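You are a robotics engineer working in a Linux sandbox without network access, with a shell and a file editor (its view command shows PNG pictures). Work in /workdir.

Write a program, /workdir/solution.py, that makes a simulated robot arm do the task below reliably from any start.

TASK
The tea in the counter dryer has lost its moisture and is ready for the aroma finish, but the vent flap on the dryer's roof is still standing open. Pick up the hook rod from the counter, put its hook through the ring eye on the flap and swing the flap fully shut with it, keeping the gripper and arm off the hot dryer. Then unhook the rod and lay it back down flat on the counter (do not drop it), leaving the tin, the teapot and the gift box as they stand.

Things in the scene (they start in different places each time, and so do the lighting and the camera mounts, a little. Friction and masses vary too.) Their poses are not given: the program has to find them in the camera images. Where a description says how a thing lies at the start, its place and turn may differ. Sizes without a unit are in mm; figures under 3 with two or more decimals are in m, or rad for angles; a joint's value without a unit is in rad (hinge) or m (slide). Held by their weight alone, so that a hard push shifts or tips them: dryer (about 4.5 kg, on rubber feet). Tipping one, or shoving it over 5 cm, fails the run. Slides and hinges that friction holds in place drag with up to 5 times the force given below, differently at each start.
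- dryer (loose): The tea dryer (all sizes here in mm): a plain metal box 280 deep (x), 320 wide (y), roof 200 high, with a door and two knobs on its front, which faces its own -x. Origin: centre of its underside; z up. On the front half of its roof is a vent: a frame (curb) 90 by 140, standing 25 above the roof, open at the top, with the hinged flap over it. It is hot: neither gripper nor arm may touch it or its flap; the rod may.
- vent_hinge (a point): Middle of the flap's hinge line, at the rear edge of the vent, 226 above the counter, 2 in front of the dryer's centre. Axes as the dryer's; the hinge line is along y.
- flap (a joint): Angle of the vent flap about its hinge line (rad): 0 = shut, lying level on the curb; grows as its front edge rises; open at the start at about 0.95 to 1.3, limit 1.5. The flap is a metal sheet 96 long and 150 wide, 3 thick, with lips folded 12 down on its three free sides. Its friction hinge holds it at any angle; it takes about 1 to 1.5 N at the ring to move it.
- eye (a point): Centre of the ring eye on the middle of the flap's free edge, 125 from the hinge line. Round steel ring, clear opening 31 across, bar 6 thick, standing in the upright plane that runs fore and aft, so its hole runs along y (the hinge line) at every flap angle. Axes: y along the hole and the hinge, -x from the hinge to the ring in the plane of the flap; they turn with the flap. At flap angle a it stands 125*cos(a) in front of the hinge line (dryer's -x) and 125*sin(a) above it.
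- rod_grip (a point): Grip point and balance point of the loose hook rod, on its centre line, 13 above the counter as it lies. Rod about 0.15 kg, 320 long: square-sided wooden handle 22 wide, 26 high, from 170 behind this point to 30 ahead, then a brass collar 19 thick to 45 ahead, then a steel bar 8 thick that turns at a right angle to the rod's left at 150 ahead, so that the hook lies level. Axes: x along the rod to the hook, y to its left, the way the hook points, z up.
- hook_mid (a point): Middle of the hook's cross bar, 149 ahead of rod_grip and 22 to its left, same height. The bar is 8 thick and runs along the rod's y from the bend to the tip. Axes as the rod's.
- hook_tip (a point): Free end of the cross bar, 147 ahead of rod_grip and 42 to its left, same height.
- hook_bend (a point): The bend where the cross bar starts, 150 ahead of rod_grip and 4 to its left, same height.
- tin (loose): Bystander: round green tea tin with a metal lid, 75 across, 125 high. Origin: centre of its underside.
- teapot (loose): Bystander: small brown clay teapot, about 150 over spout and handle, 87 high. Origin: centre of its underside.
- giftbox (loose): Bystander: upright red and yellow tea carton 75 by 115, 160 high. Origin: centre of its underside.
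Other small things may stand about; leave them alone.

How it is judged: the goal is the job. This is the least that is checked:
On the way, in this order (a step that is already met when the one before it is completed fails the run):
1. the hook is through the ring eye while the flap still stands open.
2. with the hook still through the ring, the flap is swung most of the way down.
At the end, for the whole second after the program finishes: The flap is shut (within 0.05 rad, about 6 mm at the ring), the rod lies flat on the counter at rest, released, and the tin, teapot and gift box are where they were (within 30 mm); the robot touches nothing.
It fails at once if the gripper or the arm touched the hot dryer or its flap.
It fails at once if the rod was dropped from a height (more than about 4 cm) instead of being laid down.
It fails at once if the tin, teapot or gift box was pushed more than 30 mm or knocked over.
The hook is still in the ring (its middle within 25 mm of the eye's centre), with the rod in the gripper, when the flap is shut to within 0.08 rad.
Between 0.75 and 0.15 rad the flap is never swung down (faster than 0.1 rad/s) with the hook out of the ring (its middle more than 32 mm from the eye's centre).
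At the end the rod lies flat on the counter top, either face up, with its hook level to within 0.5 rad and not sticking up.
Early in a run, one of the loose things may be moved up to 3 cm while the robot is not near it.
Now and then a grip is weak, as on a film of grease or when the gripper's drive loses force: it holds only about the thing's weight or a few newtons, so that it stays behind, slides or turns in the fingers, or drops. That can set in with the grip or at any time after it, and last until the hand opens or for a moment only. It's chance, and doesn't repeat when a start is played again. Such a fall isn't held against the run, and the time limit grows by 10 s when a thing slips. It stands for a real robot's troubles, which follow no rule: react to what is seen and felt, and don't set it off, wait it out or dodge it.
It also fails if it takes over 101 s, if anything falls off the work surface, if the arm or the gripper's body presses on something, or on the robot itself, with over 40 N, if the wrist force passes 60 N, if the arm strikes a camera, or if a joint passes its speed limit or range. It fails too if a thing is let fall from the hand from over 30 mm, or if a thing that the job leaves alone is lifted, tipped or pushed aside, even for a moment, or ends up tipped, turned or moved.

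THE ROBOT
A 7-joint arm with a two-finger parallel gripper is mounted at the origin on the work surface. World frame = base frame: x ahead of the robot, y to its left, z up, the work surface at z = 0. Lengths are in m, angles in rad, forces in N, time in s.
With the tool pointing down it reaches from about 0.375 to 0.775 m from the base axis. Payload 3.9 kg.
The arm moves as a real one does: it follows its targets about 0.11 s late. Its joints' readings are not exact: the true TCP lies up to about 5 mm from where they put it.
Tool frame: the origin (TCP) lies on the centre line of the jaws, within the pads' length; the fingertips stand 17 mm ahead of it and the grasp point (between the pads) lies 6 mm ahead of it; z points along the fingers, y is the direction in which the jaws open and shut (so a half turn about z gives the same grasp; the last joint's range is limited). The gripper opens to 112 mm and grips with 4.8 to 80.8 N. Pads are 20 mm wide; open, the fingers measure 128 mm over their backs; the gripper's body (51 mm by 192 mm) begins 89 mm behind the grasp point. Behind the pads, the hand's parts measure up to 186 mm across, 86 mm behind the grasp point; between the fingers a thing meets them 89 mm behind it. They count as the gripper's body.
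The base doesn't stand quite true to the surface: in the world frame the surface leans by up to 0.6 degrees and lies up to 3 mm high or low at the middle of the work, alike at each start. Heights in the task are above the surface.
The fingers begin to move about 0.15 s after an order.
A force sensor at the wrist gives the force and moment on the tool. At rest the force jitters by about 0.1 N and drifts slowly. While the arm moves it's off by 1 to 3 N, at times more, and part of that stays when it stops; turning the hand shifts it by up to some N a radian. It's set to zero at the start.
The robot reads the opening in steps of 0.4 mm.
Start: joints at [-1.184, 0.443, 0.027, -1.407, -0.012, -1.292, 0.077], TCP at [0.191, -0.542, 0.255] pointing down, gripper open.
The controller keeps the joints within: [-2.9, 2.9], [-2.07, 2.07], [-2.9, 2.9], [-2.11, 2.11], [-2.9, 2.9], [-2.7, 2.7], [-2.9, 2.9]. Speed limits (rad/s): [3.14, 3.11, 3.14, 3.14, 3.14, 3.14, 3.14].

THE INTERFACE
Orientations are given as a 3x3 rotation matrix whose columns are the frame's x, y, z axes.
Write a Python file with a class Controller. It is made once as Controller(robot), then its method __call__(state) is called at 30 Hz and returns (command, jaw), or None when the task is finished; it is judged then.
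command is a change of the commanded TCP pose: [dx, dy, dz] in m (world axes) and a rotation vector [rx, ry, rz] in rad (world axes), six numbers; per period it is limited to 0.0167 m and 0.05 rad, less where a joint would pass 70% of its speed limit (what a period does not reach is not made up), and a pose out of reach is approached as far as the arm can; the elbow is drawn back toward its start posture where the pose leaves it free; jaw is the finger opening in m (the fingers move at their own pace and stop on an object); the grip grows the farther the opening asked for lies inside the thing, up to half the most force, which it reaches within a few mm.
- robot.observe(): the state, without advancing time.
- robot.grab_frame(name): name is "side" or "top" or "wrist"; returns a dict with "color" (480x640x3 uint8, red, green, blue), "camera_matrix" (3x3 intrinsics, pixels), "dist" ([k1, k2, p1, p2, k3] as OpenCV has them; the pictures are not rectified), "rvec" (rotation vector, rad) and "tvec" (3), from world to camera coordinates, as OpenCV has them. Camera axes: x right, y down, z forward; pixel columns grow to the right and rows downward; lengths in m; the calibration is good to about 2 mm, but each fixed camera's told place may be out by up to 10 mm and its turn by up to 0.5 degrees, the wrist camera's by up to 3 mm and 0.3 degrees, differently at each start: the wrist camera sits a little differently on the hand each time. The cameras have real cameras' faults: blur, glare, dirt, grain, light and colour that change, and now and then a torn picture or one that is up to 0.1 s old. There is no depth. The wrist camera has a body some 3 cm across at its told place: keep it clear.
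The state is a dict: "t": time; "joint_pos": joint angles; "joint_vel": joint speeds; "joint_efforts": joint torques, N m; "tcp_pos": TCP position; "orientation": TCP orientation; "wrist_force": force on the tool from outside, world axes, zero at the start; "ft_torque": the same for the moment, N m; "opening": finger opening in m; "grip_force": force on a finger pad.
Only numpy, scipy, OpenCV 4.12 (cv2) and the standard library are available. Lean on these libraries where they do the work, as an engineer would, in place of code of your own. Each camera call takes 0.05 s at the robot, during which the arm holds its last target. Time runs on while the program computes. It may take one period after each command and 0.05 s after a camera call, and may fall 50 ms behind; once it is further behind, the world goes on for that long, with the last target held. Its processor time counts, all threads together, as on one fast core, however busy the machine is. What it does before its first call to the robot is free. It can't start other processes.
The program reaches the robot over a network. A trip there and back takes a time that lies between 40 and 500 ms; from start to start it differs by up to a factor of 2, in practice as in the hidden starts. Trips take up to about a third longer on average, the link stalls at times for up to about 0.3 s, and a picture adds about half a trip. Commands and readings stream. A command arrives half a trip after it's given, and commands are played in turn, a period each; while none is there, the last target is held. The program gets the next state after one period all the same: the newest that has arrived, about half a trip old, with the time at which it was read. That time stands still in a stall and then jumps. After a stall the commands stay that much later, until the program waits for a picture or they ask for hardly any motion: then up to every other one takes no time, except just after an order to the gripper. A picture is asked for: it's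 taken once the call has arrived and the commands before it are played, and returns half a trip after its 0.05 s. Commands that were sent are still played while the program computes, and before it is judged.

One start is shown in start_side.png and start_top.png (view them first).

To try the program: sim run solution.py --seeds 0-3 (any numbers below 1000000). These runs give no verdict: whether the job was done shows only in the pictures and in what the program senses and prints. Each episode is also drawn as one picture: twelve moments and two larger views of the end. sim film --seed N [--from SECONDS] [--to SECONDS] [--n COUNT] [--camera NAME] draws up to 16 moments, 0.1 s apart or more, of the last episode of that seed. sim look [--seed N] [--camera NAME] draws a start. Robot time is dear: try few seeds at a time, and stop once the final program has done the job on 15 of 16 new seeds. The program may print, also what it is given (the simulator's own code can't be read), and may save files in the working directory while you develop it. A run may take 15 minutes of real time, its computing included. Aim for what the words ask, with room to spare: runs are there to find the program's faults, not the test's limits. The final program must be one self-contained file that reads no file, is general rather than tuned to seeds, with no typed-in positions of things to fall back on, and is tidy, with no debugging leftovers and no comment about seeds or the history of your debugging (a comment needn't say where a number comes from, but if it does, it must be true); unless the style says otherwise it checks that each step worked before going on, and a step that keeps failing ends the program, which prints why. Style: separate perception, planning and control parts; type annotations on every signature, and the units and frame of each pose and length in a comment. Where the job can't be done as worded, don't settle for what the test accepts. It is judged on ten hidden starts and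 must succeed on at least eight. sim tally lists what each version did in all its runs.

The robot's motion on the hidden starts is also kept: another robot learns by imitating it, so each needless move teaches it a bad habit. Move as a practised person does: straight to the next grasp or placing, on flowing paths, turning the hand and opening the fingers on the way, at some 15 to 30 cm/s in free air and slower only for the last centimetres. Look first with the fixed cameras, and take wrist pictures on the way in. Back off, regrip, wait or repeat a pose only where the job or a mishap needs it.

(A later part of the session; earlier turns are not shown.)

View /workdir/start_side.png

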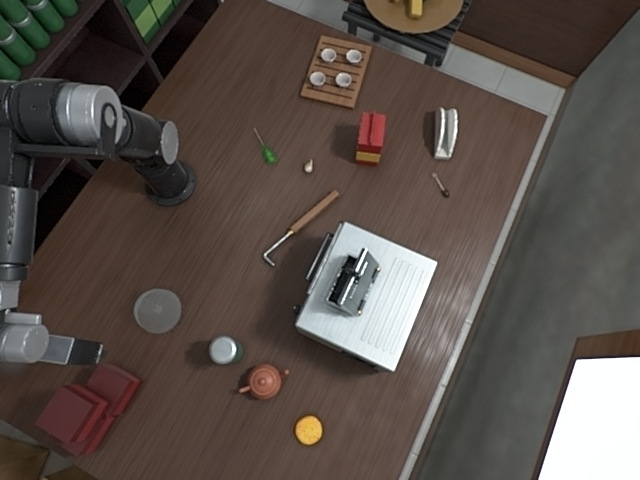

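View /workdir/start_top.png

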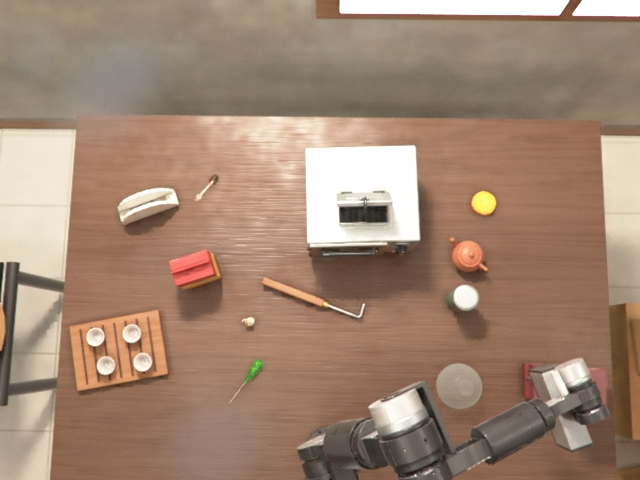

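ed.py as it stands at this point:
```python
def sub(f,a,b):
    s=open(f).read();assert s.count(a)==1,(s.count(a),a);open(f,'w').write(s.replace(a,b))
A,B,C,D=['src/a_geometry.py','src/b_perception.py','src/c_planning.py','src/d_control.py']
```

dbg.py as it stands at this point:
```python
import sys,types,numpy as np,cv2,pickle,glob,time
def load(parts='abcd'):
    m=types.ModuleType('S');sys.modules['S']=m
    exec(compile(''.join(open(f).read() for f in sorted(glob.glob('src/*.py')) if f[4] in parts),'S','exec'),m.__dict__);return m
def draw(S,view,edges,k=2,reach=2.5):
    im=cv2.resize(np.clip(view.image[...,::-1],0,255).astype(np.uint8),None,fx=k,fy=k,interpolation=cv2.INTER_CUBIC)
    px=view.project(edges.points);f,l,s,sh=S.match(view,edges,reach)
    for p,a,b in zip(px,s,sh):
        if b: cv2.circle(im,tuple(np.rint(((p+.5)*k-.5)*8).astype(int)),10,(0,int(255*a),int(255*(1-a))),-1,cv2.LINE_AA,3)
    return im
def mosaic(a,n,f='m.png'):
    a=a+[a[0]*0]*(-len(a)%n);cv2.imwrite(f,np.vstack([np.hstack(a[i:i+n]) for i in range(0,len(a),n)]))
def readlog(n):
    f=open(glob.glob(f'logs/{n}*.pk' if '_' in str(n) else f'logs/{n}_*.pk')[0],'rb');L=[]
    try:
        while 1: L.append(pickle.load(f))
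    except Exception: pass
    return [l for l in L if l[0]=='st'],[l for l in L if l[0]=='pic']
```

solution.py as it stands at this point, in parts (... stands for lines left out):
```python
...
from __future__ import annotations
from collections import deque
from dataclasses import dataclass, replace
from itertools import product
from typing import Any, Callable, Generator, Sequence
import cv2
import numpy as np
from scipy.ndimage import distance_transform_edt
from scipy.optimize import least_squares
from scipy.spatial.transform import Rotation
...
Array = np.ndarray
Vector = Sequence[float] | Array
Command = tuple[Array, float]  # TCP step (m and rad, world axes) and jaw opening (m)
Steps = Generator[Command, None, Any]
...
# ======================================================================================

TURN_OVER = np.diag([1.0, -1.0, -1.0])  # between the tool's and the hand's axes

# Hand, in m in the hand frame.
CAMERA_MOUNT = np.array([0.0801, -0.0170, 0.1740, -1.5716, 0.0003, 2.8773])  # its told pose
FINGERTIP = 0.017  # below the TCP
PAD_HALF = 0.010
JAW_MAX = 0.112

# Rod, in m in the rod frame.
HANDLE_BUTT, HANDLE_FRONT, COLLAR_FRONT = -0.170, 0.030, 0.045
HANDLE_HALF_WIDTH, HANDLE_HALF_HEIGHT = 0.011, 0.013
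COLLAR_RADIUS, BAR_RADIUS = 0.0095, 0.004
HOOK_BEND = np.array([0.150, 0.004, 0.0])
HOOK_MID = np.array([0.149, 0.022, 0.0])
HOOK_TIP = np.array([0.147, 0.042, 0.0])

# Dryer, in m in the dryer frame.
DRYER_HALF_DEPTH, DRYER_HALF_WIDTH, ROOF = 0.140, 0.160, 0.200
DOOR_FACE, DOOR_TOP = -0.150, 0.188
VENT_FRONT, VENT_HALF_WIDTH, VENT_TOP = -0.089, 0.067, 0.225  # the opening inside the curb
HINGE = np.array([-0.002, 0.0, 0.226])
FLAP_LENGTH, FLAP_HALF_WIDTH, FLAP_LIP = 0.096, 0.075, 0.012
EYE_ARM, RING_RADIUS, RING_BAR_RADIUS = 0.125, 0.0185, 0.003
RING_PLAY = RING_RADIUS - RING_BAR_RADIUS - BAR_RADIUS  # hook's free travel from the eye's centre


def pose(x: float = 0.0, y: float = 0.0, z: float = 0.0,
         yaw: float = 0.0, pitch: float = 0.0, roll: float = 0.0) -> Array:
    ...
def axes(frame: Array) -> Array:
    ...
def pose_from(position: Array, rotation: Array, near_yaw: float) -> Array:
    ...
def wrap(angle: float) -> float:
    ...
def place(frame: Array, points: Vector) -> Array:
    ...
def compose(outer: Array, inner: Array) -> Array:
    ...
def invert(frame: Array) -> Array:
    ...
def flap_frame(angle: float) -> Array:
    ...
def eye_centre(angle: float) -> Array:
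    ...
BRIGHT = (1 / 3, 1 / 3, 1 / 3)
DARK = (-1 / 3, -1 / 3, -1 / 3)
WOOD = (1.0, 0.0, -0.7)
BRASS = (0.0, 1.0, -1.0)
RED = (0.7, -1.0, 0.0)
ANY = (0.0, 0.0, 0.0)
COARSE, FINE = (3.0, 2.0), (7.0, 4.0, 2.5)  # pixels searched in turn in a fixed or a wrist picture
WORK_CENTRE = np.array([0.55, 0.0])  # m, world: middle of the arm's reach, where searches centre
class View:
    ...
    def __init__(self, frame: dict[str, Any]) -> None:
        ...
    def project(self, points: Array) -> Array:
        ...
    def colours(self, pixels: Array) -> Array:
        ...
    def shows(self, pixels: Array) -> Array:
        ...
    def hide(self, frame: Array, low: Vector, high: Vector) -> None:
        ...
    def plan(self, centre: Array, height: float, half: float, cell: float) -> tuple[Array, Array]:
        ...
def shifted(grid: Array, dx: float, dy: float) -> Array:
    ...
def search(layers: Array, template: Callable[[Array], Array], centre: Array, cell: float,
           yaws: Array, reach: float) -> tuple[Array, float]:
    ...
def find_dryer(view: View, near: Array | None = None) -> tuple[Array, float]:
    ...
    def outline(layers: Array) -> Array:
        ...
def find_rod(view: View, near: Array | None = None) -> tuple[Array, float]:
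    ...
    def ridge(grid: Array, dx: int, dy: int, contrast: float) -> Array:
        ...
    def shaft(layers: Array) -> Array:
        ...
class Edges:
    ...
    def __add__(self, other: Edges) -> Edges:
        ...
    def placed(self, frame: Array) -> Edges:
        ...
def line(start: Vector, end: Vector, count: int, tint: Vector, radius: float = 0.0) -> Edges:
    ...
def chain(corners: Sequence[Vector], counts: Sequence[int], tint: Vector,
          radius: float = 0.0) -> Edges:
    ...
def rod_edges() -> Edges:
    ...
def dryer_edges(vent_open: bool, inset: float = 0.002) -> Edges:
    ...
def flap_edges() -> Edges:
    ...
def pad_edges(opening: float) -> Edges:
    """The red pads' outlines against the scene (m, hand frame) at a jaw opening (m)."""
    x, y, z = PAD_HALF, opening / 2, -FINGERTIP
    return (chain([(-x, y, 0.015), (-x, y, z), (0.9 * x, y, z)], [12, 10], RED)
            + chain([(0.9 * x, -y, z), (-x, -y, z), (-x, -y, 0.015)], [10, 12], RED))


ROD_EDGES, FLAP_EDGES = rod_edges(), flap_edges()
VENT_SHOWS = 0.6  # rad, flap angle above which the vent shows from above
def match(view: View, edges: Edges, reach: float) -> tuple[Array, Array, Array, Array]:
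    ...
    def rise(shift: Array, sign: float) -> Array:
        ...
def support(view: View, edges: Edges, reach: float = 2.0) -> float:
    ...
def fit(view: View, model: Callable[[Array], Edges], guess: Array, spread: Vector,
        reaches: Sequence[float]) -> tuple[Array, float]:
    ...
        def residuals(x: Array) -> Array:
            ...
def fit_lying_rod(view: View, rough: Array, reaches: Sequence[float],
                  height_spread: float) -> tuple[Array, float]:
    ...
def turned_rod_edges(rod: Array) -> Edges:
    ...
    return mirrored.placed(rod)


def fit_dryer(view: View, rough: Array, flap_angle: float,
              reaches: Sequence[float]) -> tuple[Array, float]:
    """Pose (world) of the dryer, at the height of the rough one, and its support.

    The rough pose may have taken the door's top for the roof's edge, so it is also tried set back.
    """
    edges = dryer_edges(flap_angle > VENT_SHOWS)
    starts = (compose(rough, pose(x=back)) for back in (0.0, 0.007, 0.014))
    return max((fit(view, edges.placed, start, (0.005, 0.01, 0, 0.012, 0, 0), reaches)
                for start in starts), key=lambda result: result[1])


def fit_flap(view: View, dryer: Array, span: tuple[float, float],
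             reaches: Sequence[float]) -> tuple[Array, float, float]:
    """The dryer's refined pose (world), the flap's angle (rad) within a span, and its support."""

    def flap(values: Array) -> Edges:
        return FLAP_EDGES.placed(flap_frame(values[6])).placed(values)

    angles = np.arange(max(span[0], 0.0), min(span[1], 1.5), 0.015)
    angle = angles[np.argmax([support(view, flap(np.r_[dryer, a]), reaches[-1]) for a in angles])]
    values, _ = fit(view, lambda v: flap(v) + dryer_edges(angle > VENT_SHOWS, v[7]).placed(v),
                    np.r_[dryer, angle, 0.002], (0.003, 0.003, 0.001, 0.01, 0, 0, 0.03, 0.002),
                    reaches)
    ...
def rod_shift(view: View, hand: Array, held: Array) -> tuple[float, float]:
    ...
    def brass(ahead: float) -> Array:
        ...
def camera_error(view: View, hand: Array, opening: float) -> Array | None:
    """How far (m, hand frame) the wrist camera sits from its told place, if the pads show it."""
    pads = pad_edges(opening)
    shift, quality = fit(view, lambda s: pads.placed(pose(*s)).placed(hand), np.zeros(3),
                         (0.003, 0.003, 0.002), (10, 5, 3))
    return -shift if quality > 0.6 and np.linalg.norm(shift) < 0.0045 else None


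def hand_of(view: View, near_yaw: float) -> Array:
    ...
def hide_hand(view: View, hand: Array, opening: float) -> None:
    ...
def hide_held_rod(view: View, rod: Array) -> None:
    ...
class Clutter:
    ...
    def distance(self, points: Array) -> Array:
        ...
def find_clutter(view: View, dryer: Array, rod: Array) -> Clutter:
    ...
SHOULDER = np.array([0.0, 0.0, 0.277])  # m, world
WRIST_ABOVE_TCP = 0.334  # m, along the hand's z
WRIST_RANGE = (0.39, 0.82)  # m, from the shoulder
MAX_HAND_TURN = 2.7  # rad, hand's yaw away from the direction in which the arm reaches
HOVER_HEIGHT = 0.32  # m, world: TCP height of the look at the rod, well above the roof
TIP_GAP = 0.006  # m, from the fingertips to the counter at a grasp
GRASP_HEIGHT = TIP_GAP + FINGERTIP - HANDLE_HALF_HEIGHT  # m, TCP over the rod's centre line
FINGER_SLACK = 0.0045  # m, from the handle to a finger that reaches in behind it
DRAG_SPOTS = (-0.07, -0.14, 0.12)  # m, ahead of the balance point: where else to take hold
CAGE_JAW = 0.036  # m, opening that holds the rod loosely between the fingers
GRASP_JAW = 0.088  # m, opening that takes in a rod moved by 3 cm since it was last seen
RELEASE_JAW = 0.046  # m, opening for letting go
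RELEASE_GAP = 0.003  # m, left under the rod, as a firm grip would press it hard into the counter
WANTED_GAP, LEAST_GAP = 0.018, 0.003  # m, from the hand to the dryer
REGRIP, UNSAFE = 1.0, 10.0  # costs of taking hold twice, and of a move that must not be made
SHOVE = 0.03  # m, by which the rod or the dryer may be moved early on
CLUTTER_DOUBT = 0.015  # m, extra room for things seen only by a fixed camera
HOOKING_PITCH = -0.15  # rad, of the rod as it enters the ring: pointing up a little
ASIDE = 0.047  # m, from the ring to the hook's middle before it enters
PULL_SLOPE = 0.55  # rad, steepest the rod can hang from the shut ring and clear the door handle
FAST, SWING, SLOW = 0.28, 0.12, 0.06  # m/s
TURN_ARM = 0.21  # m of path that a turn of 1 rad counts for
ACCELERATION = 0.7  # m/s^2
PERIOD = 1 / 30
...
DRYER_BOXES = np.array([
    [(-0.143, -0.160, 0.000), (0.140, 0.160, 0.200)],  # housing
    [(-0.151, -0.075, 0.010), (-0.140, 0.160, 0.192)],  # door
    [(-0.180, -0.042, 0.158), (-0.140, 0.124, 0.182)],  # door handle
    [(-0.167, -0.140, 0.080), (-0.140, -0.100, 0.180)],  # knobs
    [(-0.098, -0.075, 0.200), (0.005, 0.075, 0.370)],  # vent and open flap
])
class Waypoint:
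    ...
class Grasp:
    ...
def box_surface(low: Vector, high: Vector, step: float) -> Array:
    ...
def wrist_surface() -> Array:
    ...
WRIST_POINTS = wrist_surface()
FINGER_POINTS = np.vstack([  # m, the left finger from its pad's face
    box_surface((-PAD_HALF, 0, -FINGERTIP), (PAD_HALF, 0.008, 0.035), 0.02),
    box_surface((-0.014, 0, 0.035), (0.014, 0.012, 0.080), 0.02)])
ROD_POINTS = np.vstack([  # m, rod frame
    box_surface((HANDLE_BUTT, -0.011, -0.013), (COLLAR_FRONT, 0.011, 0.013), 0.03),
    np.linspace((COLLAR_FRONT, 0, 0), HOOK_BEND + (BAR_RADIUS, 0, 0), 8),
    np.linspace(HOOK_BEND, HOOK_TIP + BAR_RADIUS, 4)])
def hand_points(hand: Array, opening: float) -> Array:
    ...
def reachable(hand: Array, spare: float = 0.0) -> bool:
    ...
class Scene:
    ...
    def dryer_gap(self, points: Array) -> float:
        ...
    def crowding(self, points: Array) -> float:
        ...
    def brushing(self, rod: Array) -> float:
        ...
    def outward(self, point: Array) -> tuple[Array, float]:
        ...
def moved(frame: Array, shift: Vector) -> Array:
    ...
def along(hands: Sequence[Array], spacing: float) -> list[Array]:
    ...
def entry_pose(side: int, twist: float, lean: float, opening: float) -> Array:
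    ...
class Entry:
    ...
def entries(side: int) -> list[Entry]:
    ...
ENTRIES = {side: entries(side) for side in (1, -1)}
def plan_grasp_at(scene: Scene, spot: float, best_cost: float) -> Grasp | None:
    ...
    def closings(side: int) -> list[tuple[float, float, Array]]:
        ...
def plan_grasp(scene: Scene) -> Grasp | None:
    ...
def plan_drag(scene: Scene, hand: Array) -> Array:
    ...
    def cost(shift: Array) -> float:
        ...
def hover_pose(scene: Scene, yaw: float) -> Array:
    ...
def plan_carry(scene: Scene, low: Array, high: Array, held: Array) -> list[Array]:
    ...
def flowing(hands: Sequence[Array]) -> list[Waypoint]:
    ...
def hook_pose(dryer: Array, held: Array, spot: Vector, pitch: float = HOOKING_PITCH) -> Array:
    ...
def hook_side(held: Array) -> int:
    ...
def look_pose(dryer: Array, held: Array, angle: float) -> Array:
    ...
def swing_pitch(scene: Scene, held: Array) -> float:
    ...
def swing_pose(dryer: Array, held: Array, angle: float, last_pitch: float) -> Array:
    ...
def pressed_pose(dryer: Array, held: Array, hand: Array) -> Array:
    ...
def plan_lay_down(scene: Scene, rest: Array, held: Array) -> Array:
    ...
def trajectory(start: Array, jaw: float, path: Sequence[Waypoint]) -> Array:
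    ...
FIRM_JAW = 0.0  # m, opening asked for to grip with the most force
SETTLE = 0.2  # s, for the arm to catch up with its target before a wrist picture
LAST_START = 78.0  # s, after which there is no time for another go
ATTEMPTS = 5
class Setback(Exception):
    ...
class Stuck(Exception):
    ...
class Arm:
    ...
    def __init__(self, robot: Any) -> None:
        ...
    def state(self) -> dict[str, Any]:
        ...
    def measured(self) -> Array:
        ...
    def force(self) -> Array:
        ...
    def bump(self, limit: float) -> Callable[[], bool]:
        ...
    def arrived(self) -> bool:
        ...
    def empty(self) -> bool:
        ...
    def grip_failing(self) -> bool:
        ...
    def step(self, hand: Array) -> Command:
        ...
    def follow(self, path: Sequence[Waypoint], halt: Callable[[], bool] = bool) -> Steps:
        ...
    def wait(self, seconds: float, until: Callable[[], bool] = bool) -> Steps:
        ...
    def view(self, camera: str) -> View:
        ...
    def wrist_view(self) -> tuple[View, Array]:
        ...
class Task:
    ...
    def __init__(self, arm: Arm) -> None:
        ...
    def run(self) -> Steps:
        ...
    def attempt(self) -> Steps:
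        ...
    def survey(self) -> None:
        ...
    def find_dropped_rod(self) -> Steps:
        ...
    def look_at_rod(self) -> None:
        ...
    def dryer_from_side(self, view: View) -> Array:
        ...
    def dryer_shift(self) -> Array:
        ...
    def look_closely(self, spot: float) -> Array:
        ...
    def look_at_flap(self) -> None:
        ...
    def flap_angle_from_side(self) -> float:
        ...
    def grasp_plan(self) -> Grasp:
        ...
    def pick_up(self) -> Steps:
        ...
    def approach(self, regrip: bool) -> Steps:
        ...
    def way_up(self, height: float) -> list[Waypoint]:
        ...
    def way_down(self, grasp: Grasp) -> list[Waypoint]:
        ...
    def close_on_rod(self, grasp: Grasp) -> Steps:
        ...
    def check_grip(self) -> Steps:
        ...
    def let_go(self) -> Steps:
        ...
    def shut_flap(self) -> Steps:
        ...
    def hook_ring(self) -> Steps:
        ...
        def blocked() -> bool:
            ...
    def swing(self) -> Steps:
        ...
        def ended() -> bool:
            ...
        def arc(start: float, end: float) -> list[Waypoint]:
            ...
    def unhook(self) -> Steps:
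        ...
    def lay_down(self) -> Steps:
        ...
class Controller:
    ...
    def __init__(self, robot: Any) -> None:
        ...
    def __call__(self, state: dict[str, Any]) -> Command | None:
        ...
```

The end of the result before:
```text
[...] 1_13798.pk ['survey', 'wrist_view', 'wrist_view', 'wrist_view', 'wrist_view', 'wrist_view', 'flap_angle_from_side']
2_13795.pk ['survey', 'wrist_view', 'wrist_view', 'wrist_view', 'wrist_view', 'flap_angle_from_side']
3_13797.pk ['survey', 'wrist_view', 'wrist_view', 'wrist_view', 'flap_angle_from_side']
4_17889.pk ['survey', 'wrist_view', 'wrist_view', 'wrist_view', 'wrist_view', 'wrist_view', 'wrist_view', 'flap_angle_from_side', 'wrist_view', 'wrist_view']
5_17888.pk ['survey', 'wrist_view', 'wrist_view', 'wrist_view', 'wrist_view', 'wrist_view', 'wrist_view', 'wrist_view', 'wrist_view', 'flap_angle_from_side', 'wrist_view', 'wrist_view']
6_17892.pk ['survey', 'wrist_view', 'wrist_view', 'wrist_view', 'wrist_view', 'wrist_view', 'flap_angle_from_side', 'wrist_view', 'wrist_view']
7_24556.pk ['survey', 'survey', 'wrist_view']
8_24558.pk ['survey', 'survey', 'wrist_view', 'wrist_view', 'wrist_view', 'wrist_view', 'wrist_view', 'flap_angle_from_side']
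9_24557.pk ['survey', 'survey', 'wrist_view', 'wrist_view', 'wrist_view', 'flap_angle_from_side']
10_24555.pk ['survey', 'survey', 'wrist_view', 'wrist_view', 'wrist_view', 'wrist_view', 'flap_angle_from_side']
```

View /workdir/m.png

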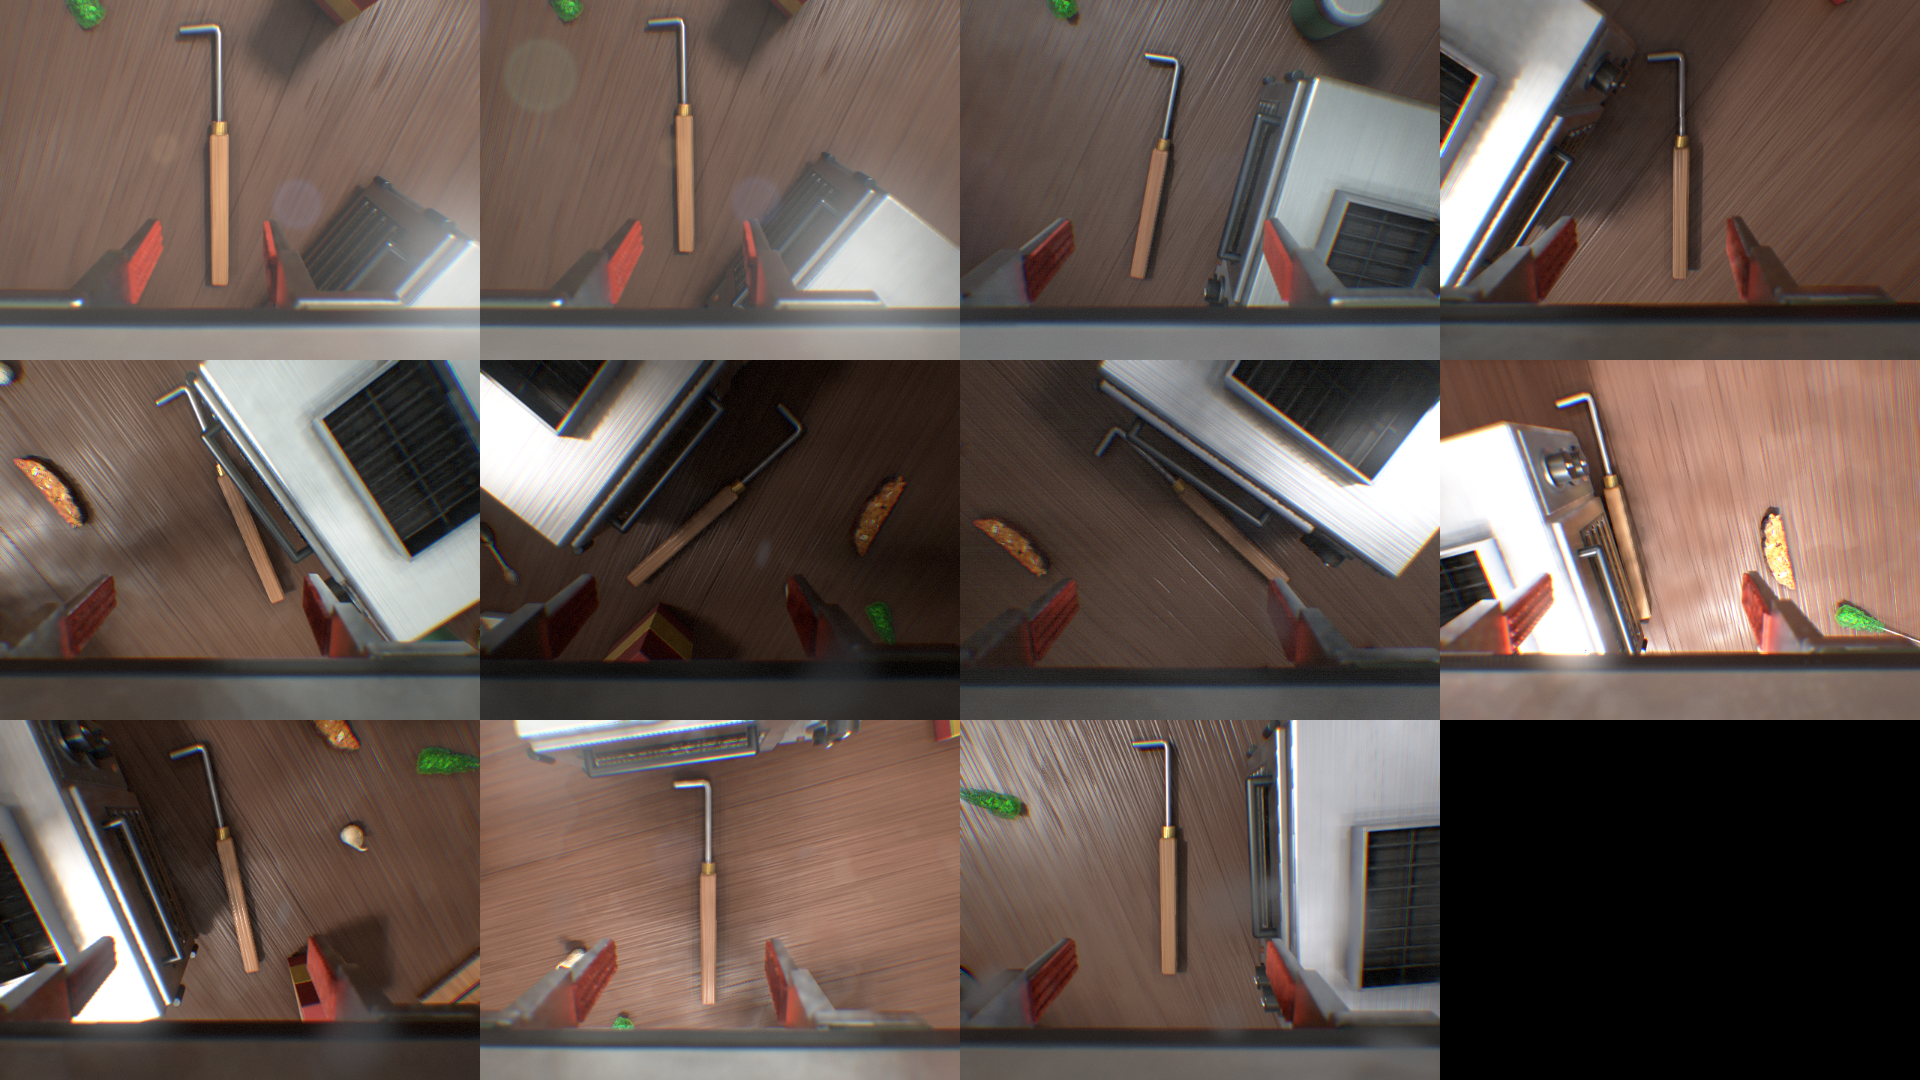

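```bash
cd /workdir && python3 - <<'E'
from ed import *
sub(B,"x, y, z = PAD_HALF, opening / 2, -FINGERTIP\n","x, y, z = PAD_HALF, opening / 2, PAD_END\n")
sub(B,"(0.003, 0.003, 0.002), (10, 5, 3))","(0.003, 0.003, 0.001), (10, 5, 3))")
sub(A,"PAD_HALF = 0.010\n","PAD_HALF, PAD_END = 0.010, -0.0155  # half width and lower end of the red pads\n")
sub(A,"DOOR_FACE, DOOR_TOP = -0.150, 0.188\n","DOOR_FACE, DOOR_TOP = -0.150, 0.188\nDOOR_POSTS, POST_HEIGHT, POST_RADIUS = (-0.036, 0.118), 0.170, 0.0045  # of the door's handle\n")
E
cat > t8.py <<'E'
from dbg import *
import os
S=load('abc');np.set_printoptions(precision=4,suppress=True,linewidth=200)
def wv(p,sh=None):
    v=S.View(p[2]);h=S.hand_of(v,0);o=p[3]['opening']
    if sh is None: sh=S.camera_error(v,h,o)
    if sh is not None: v.centre=v.centre+S.axes(h)@sh
    S.hide_hand(v,h,o);return v,h,sh
def cases():
  for f in sorted(os.listdir('logs'),key=lambda f:int(f.split('_')[0]))[1:]:
    st,p=readlog(f[:-3]);w=[x for x in p if x[1]=='wrist']
    t=S.View([x for x in p if x[1]=='top'][0][2]);D=S.fit_dryer(t,S.find_dryer(t)[0],1.1,S.COARSE)[0];R=S.fit_lying_rod(t,S.find_rod(t)[0],S.COARSE,0)[0]
    v,h,sh=wv(w[0]);R2=S.fit_lying_rod(v,S.find_rod(v,R)[0],S.FINE,.004)[0]
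    L=[x for x in w if x[3]['tcp_pos'][2]>.36];T=None
    if L:
        v2,h2,_=wv(L[0],sh);S.hide_held_rod(v2,S.compose(h2,S.pose(z=-.01)));r=S.find_dryer(v2,D)[0];r[2]=R2[2]-.013;T=S.fit_dryer(v2,r,1.1,S.FINE)[0]
    yield f,v,D,R,R2,T,sh
if __name__=='__main__':
  o=[]
  for f,v,D,R,R2,T,sh in cases():
    r,sc=S.find_dryer(v,D);r[2]=R2[2]-.013;D2,q=S.fit_dryer(v,r,1.1,S.FINE)
    print(f,sh,R2[2].round(4),'%.2f %.2f'%(sc,q),None if T is None else S.compose(S.invert(T),D2)[:4])
    E=S.dryer_edges(True)
    for y in S.DOOR_POSTS:E=E+S.line((-.168,y,.17),(-.152,y,.17),6,S.ANY,.0045)
    E=E+S.line((-.173,-.03,.17),(-.173,.11,.17),16,S.ANY,.0045)
    o.append(draw(S,v,E.placed(D2 if T is None else T),1))
  mosaic(o[-12:],3)
E
python3 t8.py
```

View /workdir/m.png

```text
1_13798.pk [0.0022 0.0001 0.0002] 0.0115 0.14 0.84 [ 0.0009 -0.0002  0.      0.0066]
2_13795.pk [ 0.0014 -0.0024 -0.0006] 0.0125 0.22 0.91 [0.0006 0.0011 0.     0.0076]
3_13797.pk [ 0.0002 -0.0004 -0.0004] 0.0132 0.22 0.83 [ 0.0016  0.0009  0.     -0.0097]
4_17889.pk [ 0.     -0.0021  0.001 ] 0.0132 0.27 0.78 [-0.0013  0.0096  0.      0.0118]
5_17888.pk [-0.0006 -0.0001 -0.0004] 0.0112 0.22 0.79 [-0.0014 -0.0038  0.     -0.0025]
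6_17892.pk [ 0.0015  0.     -0.0006] 0.0138 0.28 0.81 [ 0.013  -0.0014  0.      0.0095]
7_24556.pk [-0.0025 -0.0029 -0.    ] 0.0112 0.19 0.82 None
8_24558.pk [-0.0015 -0.0003 -0.0015] 0.0102 0.19 0.96 [-0.0004  0.0148  0.      0.0016]
9_24557.pk [ 0.0018 -0.0011  0.    ] 0.0127 0.13 0.61 [-0.0014 -0.0099  0.     -0.0076]
10_24555.pk [ 0.0018 -0.0007 -0.0004] 0.012 0.14 0.94 [ 0.0004 -0.0006  0.      0.0079]
```

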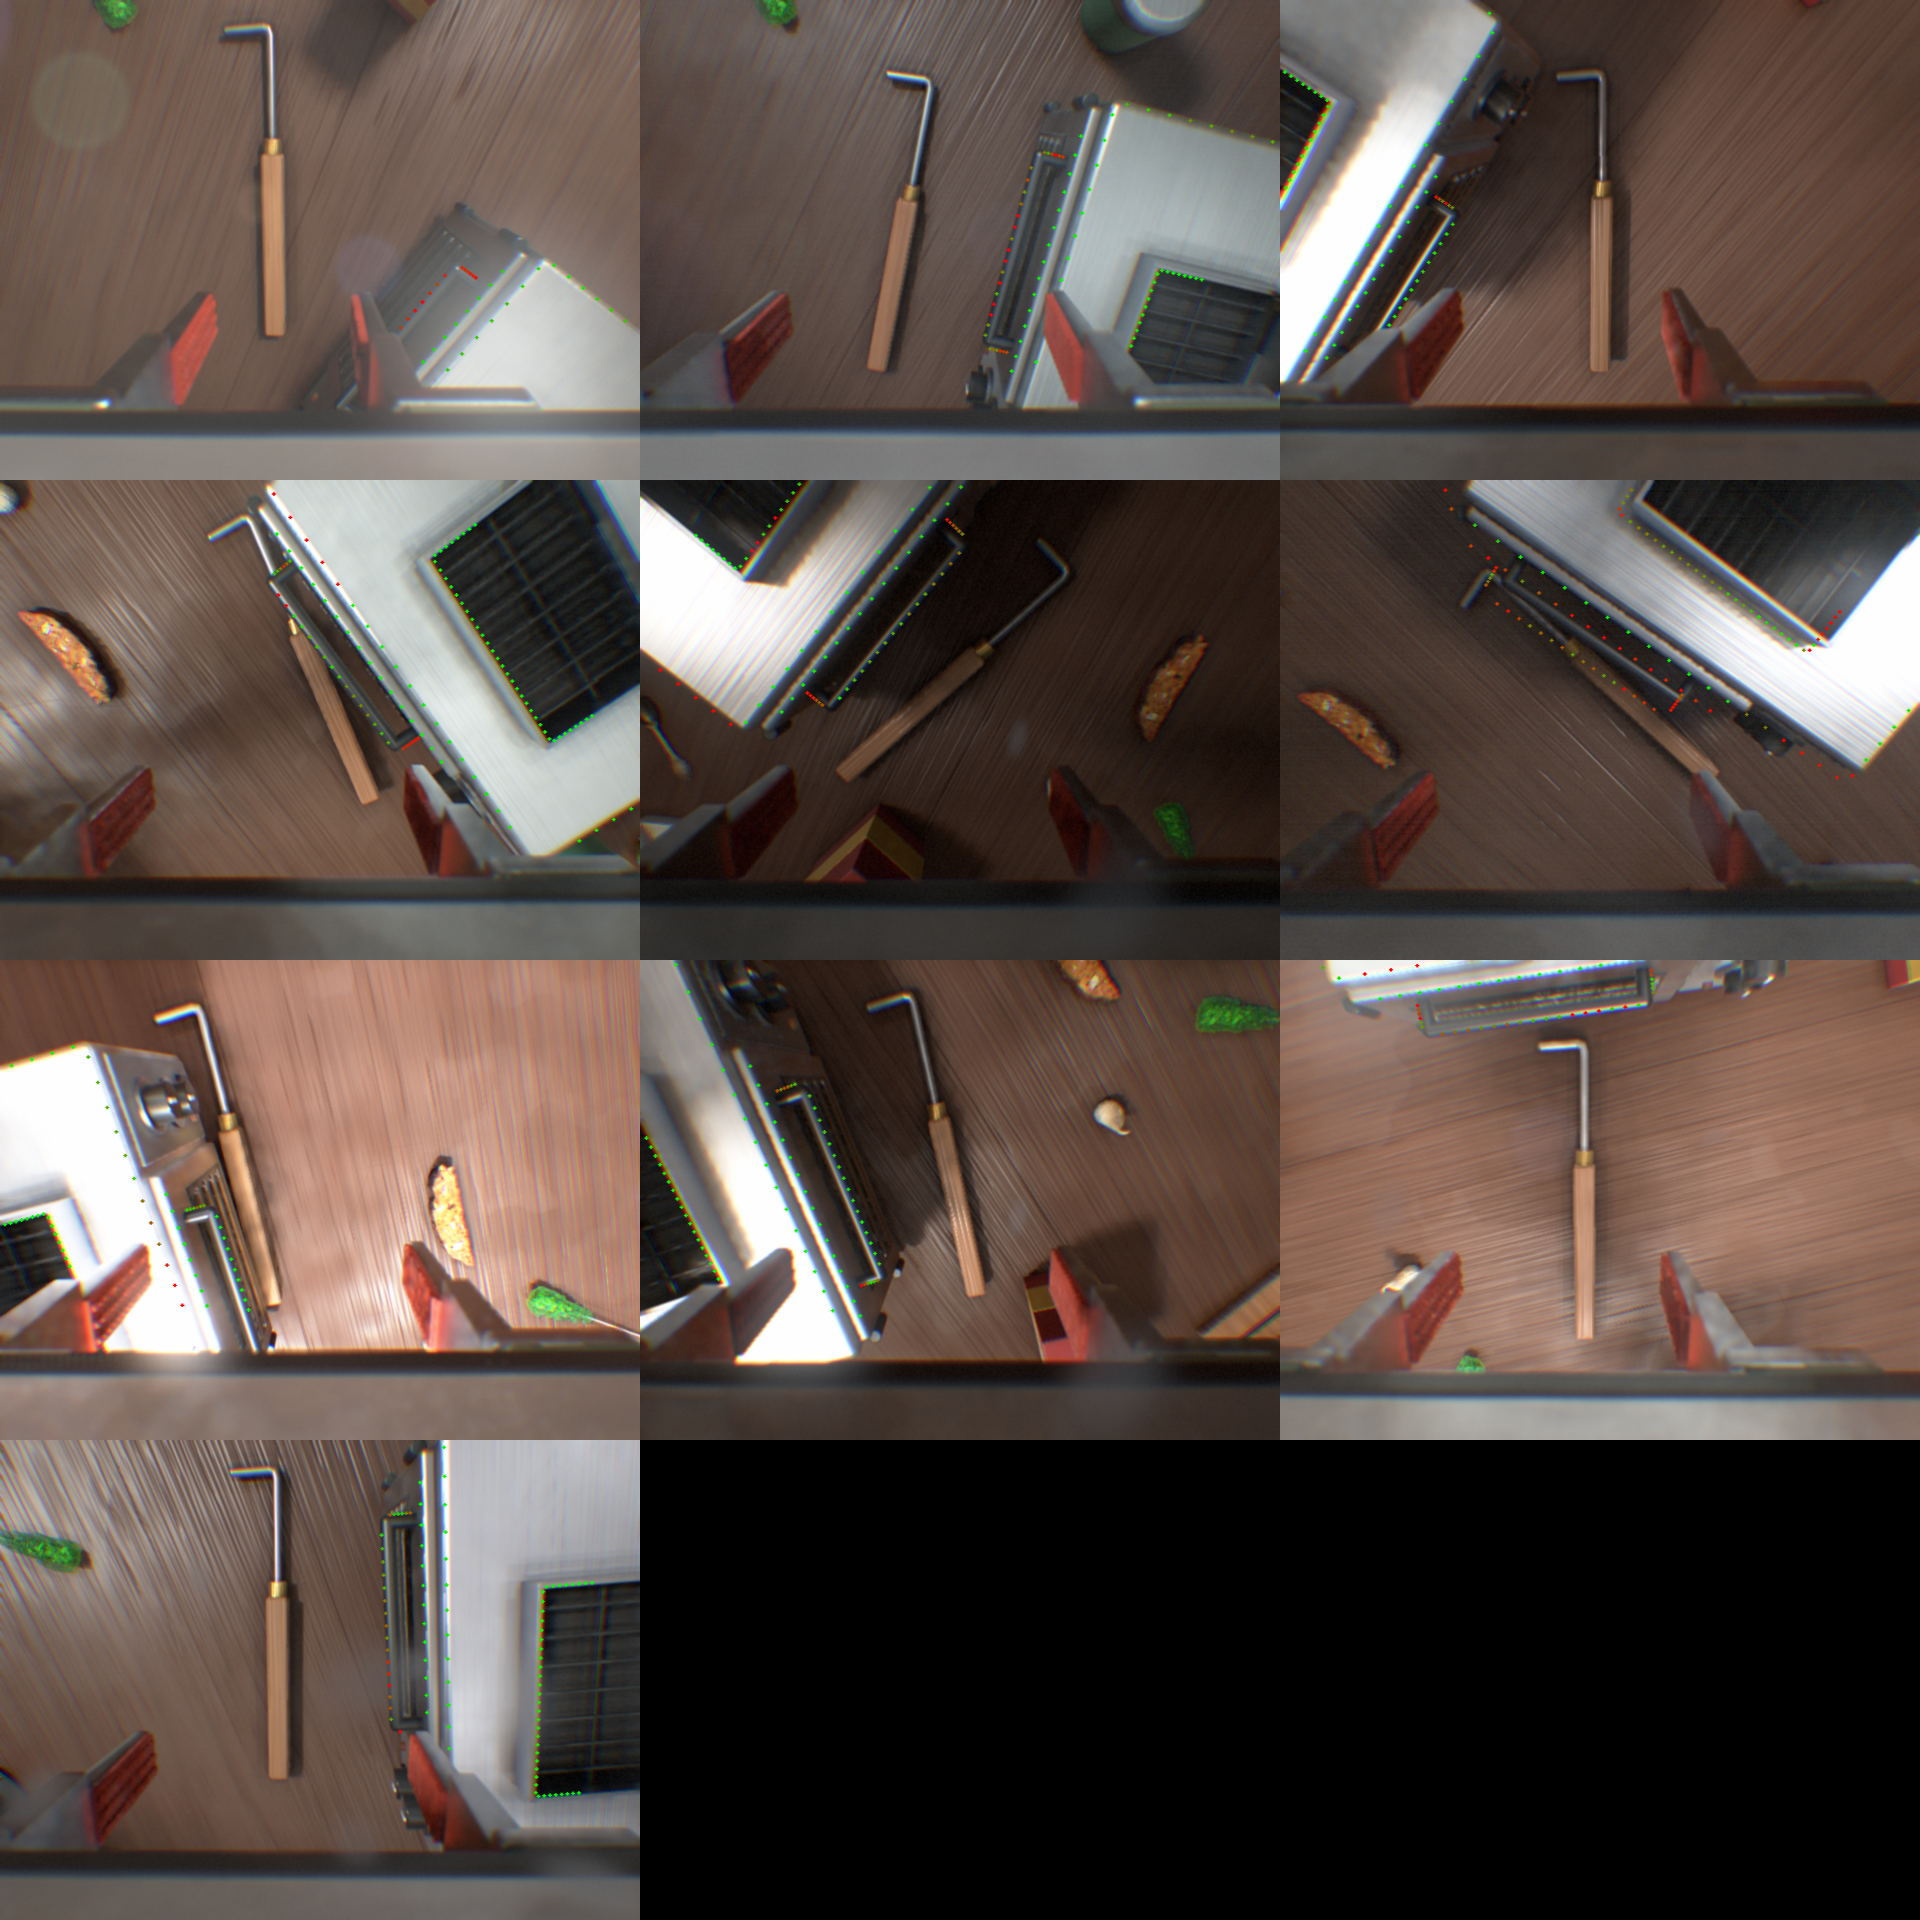

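```bash
cd /workdir && python3 - <<'E'
from ed import *
sub(A,"DOOR_POSTS, POST_HEIGHT, POST_RADIUS = (-0.036, 0.118), 0.170, 0.0045  # of the door's handle\n","")
sub(B,'''    The rough pose may have taken the door's top for the roof's edge, so it is also tried set back.
    """
    edges = dryer_edges(flap_angle > VENT_SHOWS)
    starts = (compose(rough, pose(x=back)) for back in (0.0, 0.007, 0.014))
    return max((fit(view, edges.placed, start, (0.005, 0.01, 0, 0.012, 0, 0), reaches)
                for start in starts), key=lambda result: result[1])
''','''    The rough pose may have taken the door's top for the roof's edge, so it is also tried set back.
    If little of the dryer shows it may be off to one side, so it is then slid along its front.
    """
    edges, spread = dryer_edges(flap_angle > VENT_SHOWS), (0.005, 0.01, 0, 0.012, 0, 0)
    starts = (compose(rough, pose(x=back)) for back in (0.0, 0.007, 0.014))
    dryer, _ = max((fit(view, edges.placed, start, spread, reaches) for start in starts),
                   key=lambda result: result[1])

    def sides_seen(slide: float) -> float:
        strength = match(view, edges.placed(compose(dryer, pose(y=slide))), reaches[-1])[2]
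        return strength ** 3 @ np.abs(edges.along[:, 0]) - 150 * abs(slide)

    slide = max(np.arange(-0.018, 0.019, 0.002), key=sides_seen)
    return fit(view, edges.placed, compose(dryer, pose(y=slide)), spread, reaches[-2:])
''')
E
sed -i '/DOOR_POSTS/d' t8.py; python3 t8.py
cat > t9.py <<'E'
from t8 import *
o=[]
for f in sorted(os.listdir('logs'),key=lambda f:int(f.split('_')[0]))[1:]:
    st,p=readlog(f[:-3]);w=[x for x in p if x[1]=='wrist'];sh=wv(w[0])[2]
    L=[i for i,x in enumerate(w) if x[3]['tcp_pos'][2]>.36]
    if not L: continue
    row=[];held=S.pose(z=-.01);r=[]
    for x in (w[L[0]-1],w[L[0]]):
        v,h,_=wv(x,sh);X,Y=np.meshgrid(np.arange(.005,.085,.0002),np.arange(-.015,.015,.0002))
        row.append(v.colours(v.project(S.place(S.compose(h,held),np.dstack([X,Y,X*0+.0095]))))[...,::-1].clip(0,255).astype(np.uint8));r.append(S.rod_shift(v,h,held))
    print(f,np.round(r,4).ravel(),round(r[1][0]-r[0][0],4));o.append(np.vstack(row+[row[0][:8]*0]))
mosaic(o,4)
E
python3 t9.py
```

View /workdir/m.png

```text
1_13798.pk [0.0022 0.0001 0.0002] 0.0115 0.14 0.84 [0.0022 0.0018 0.     0.0248]
2_13795.pk [ 0.0014 -0.0024 -0.0006] 0.0125 0.22 0.91 [0.0006 0.0009 0.     0.0088]
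3_13797.pk [ 0.0002 -0.0004 -0.0004] 0.0132 0.22 0.97 [ 0.0015 -0.0008  0.     -0.0077]
4_17889.pk [ 0.     -0.0021  0.001 ] 0.0132 0.27 0.97 [-0.0015  0.0003  0.      0.0012]
5_17888.pk [-0.0006 -0.0001 -0.0004] 0.0112 0.22 0.83 [-0.0013  0.0003  0.     -0.0032]
6_17892.pk [ 0.0015  0.     -0.0006] 0.0138 0.28 0.91 [ 0.0123 -0.0061  0.      0.0009]
7_24556.pk [-0.0025 -0.0029 -0.    ] 0.0112 0.19 0.82 None
8_24558.pk [-0.0015 -0.0003 -0.0015] 0.0102 0.19 0.96 [-0.0007  0.0149  0.      0.0057]
9_24557.pk [ 0.0018 -0.0011  0.    ] 0.0127 0.13 0.61 [-0.0011 -0.0128  0.     -0.0005]
10_24555.pk [ 0.0018 -0.0007 -0.0004] 0.012 0.14 0.92 [ 0.0002 -0.001   0.      0.0009]
1_13798.pk [-0.0012 21.0206 -0.0015 34.1467] -0.0003
2_13795.pk [-0.019  21.9273 -0.019  25.7458] 0.0
3_13797.pk [-0.0122 31.0322 -0.0122 17.9141] 0.0
4_17889.pk [-0.0077 23.5757 -0.008  16.146 ] -0.0003
5_17888.pk [-0.0002 36.5986  0.     18.1054] 0.0003
6_17892.pk [-0.0002 34.1832 -0.0002 27.6796] 0.0
8_24558.pk [ 0.     39.5531  0.0003 19.906 ] 0.0003
9_24557.pk [ 0.0008 16.4504  0.0018 16.1712] 0.001
10_24555.pk [-0.0005 39.1224 -0.0007 28.7355] -0.0003
```

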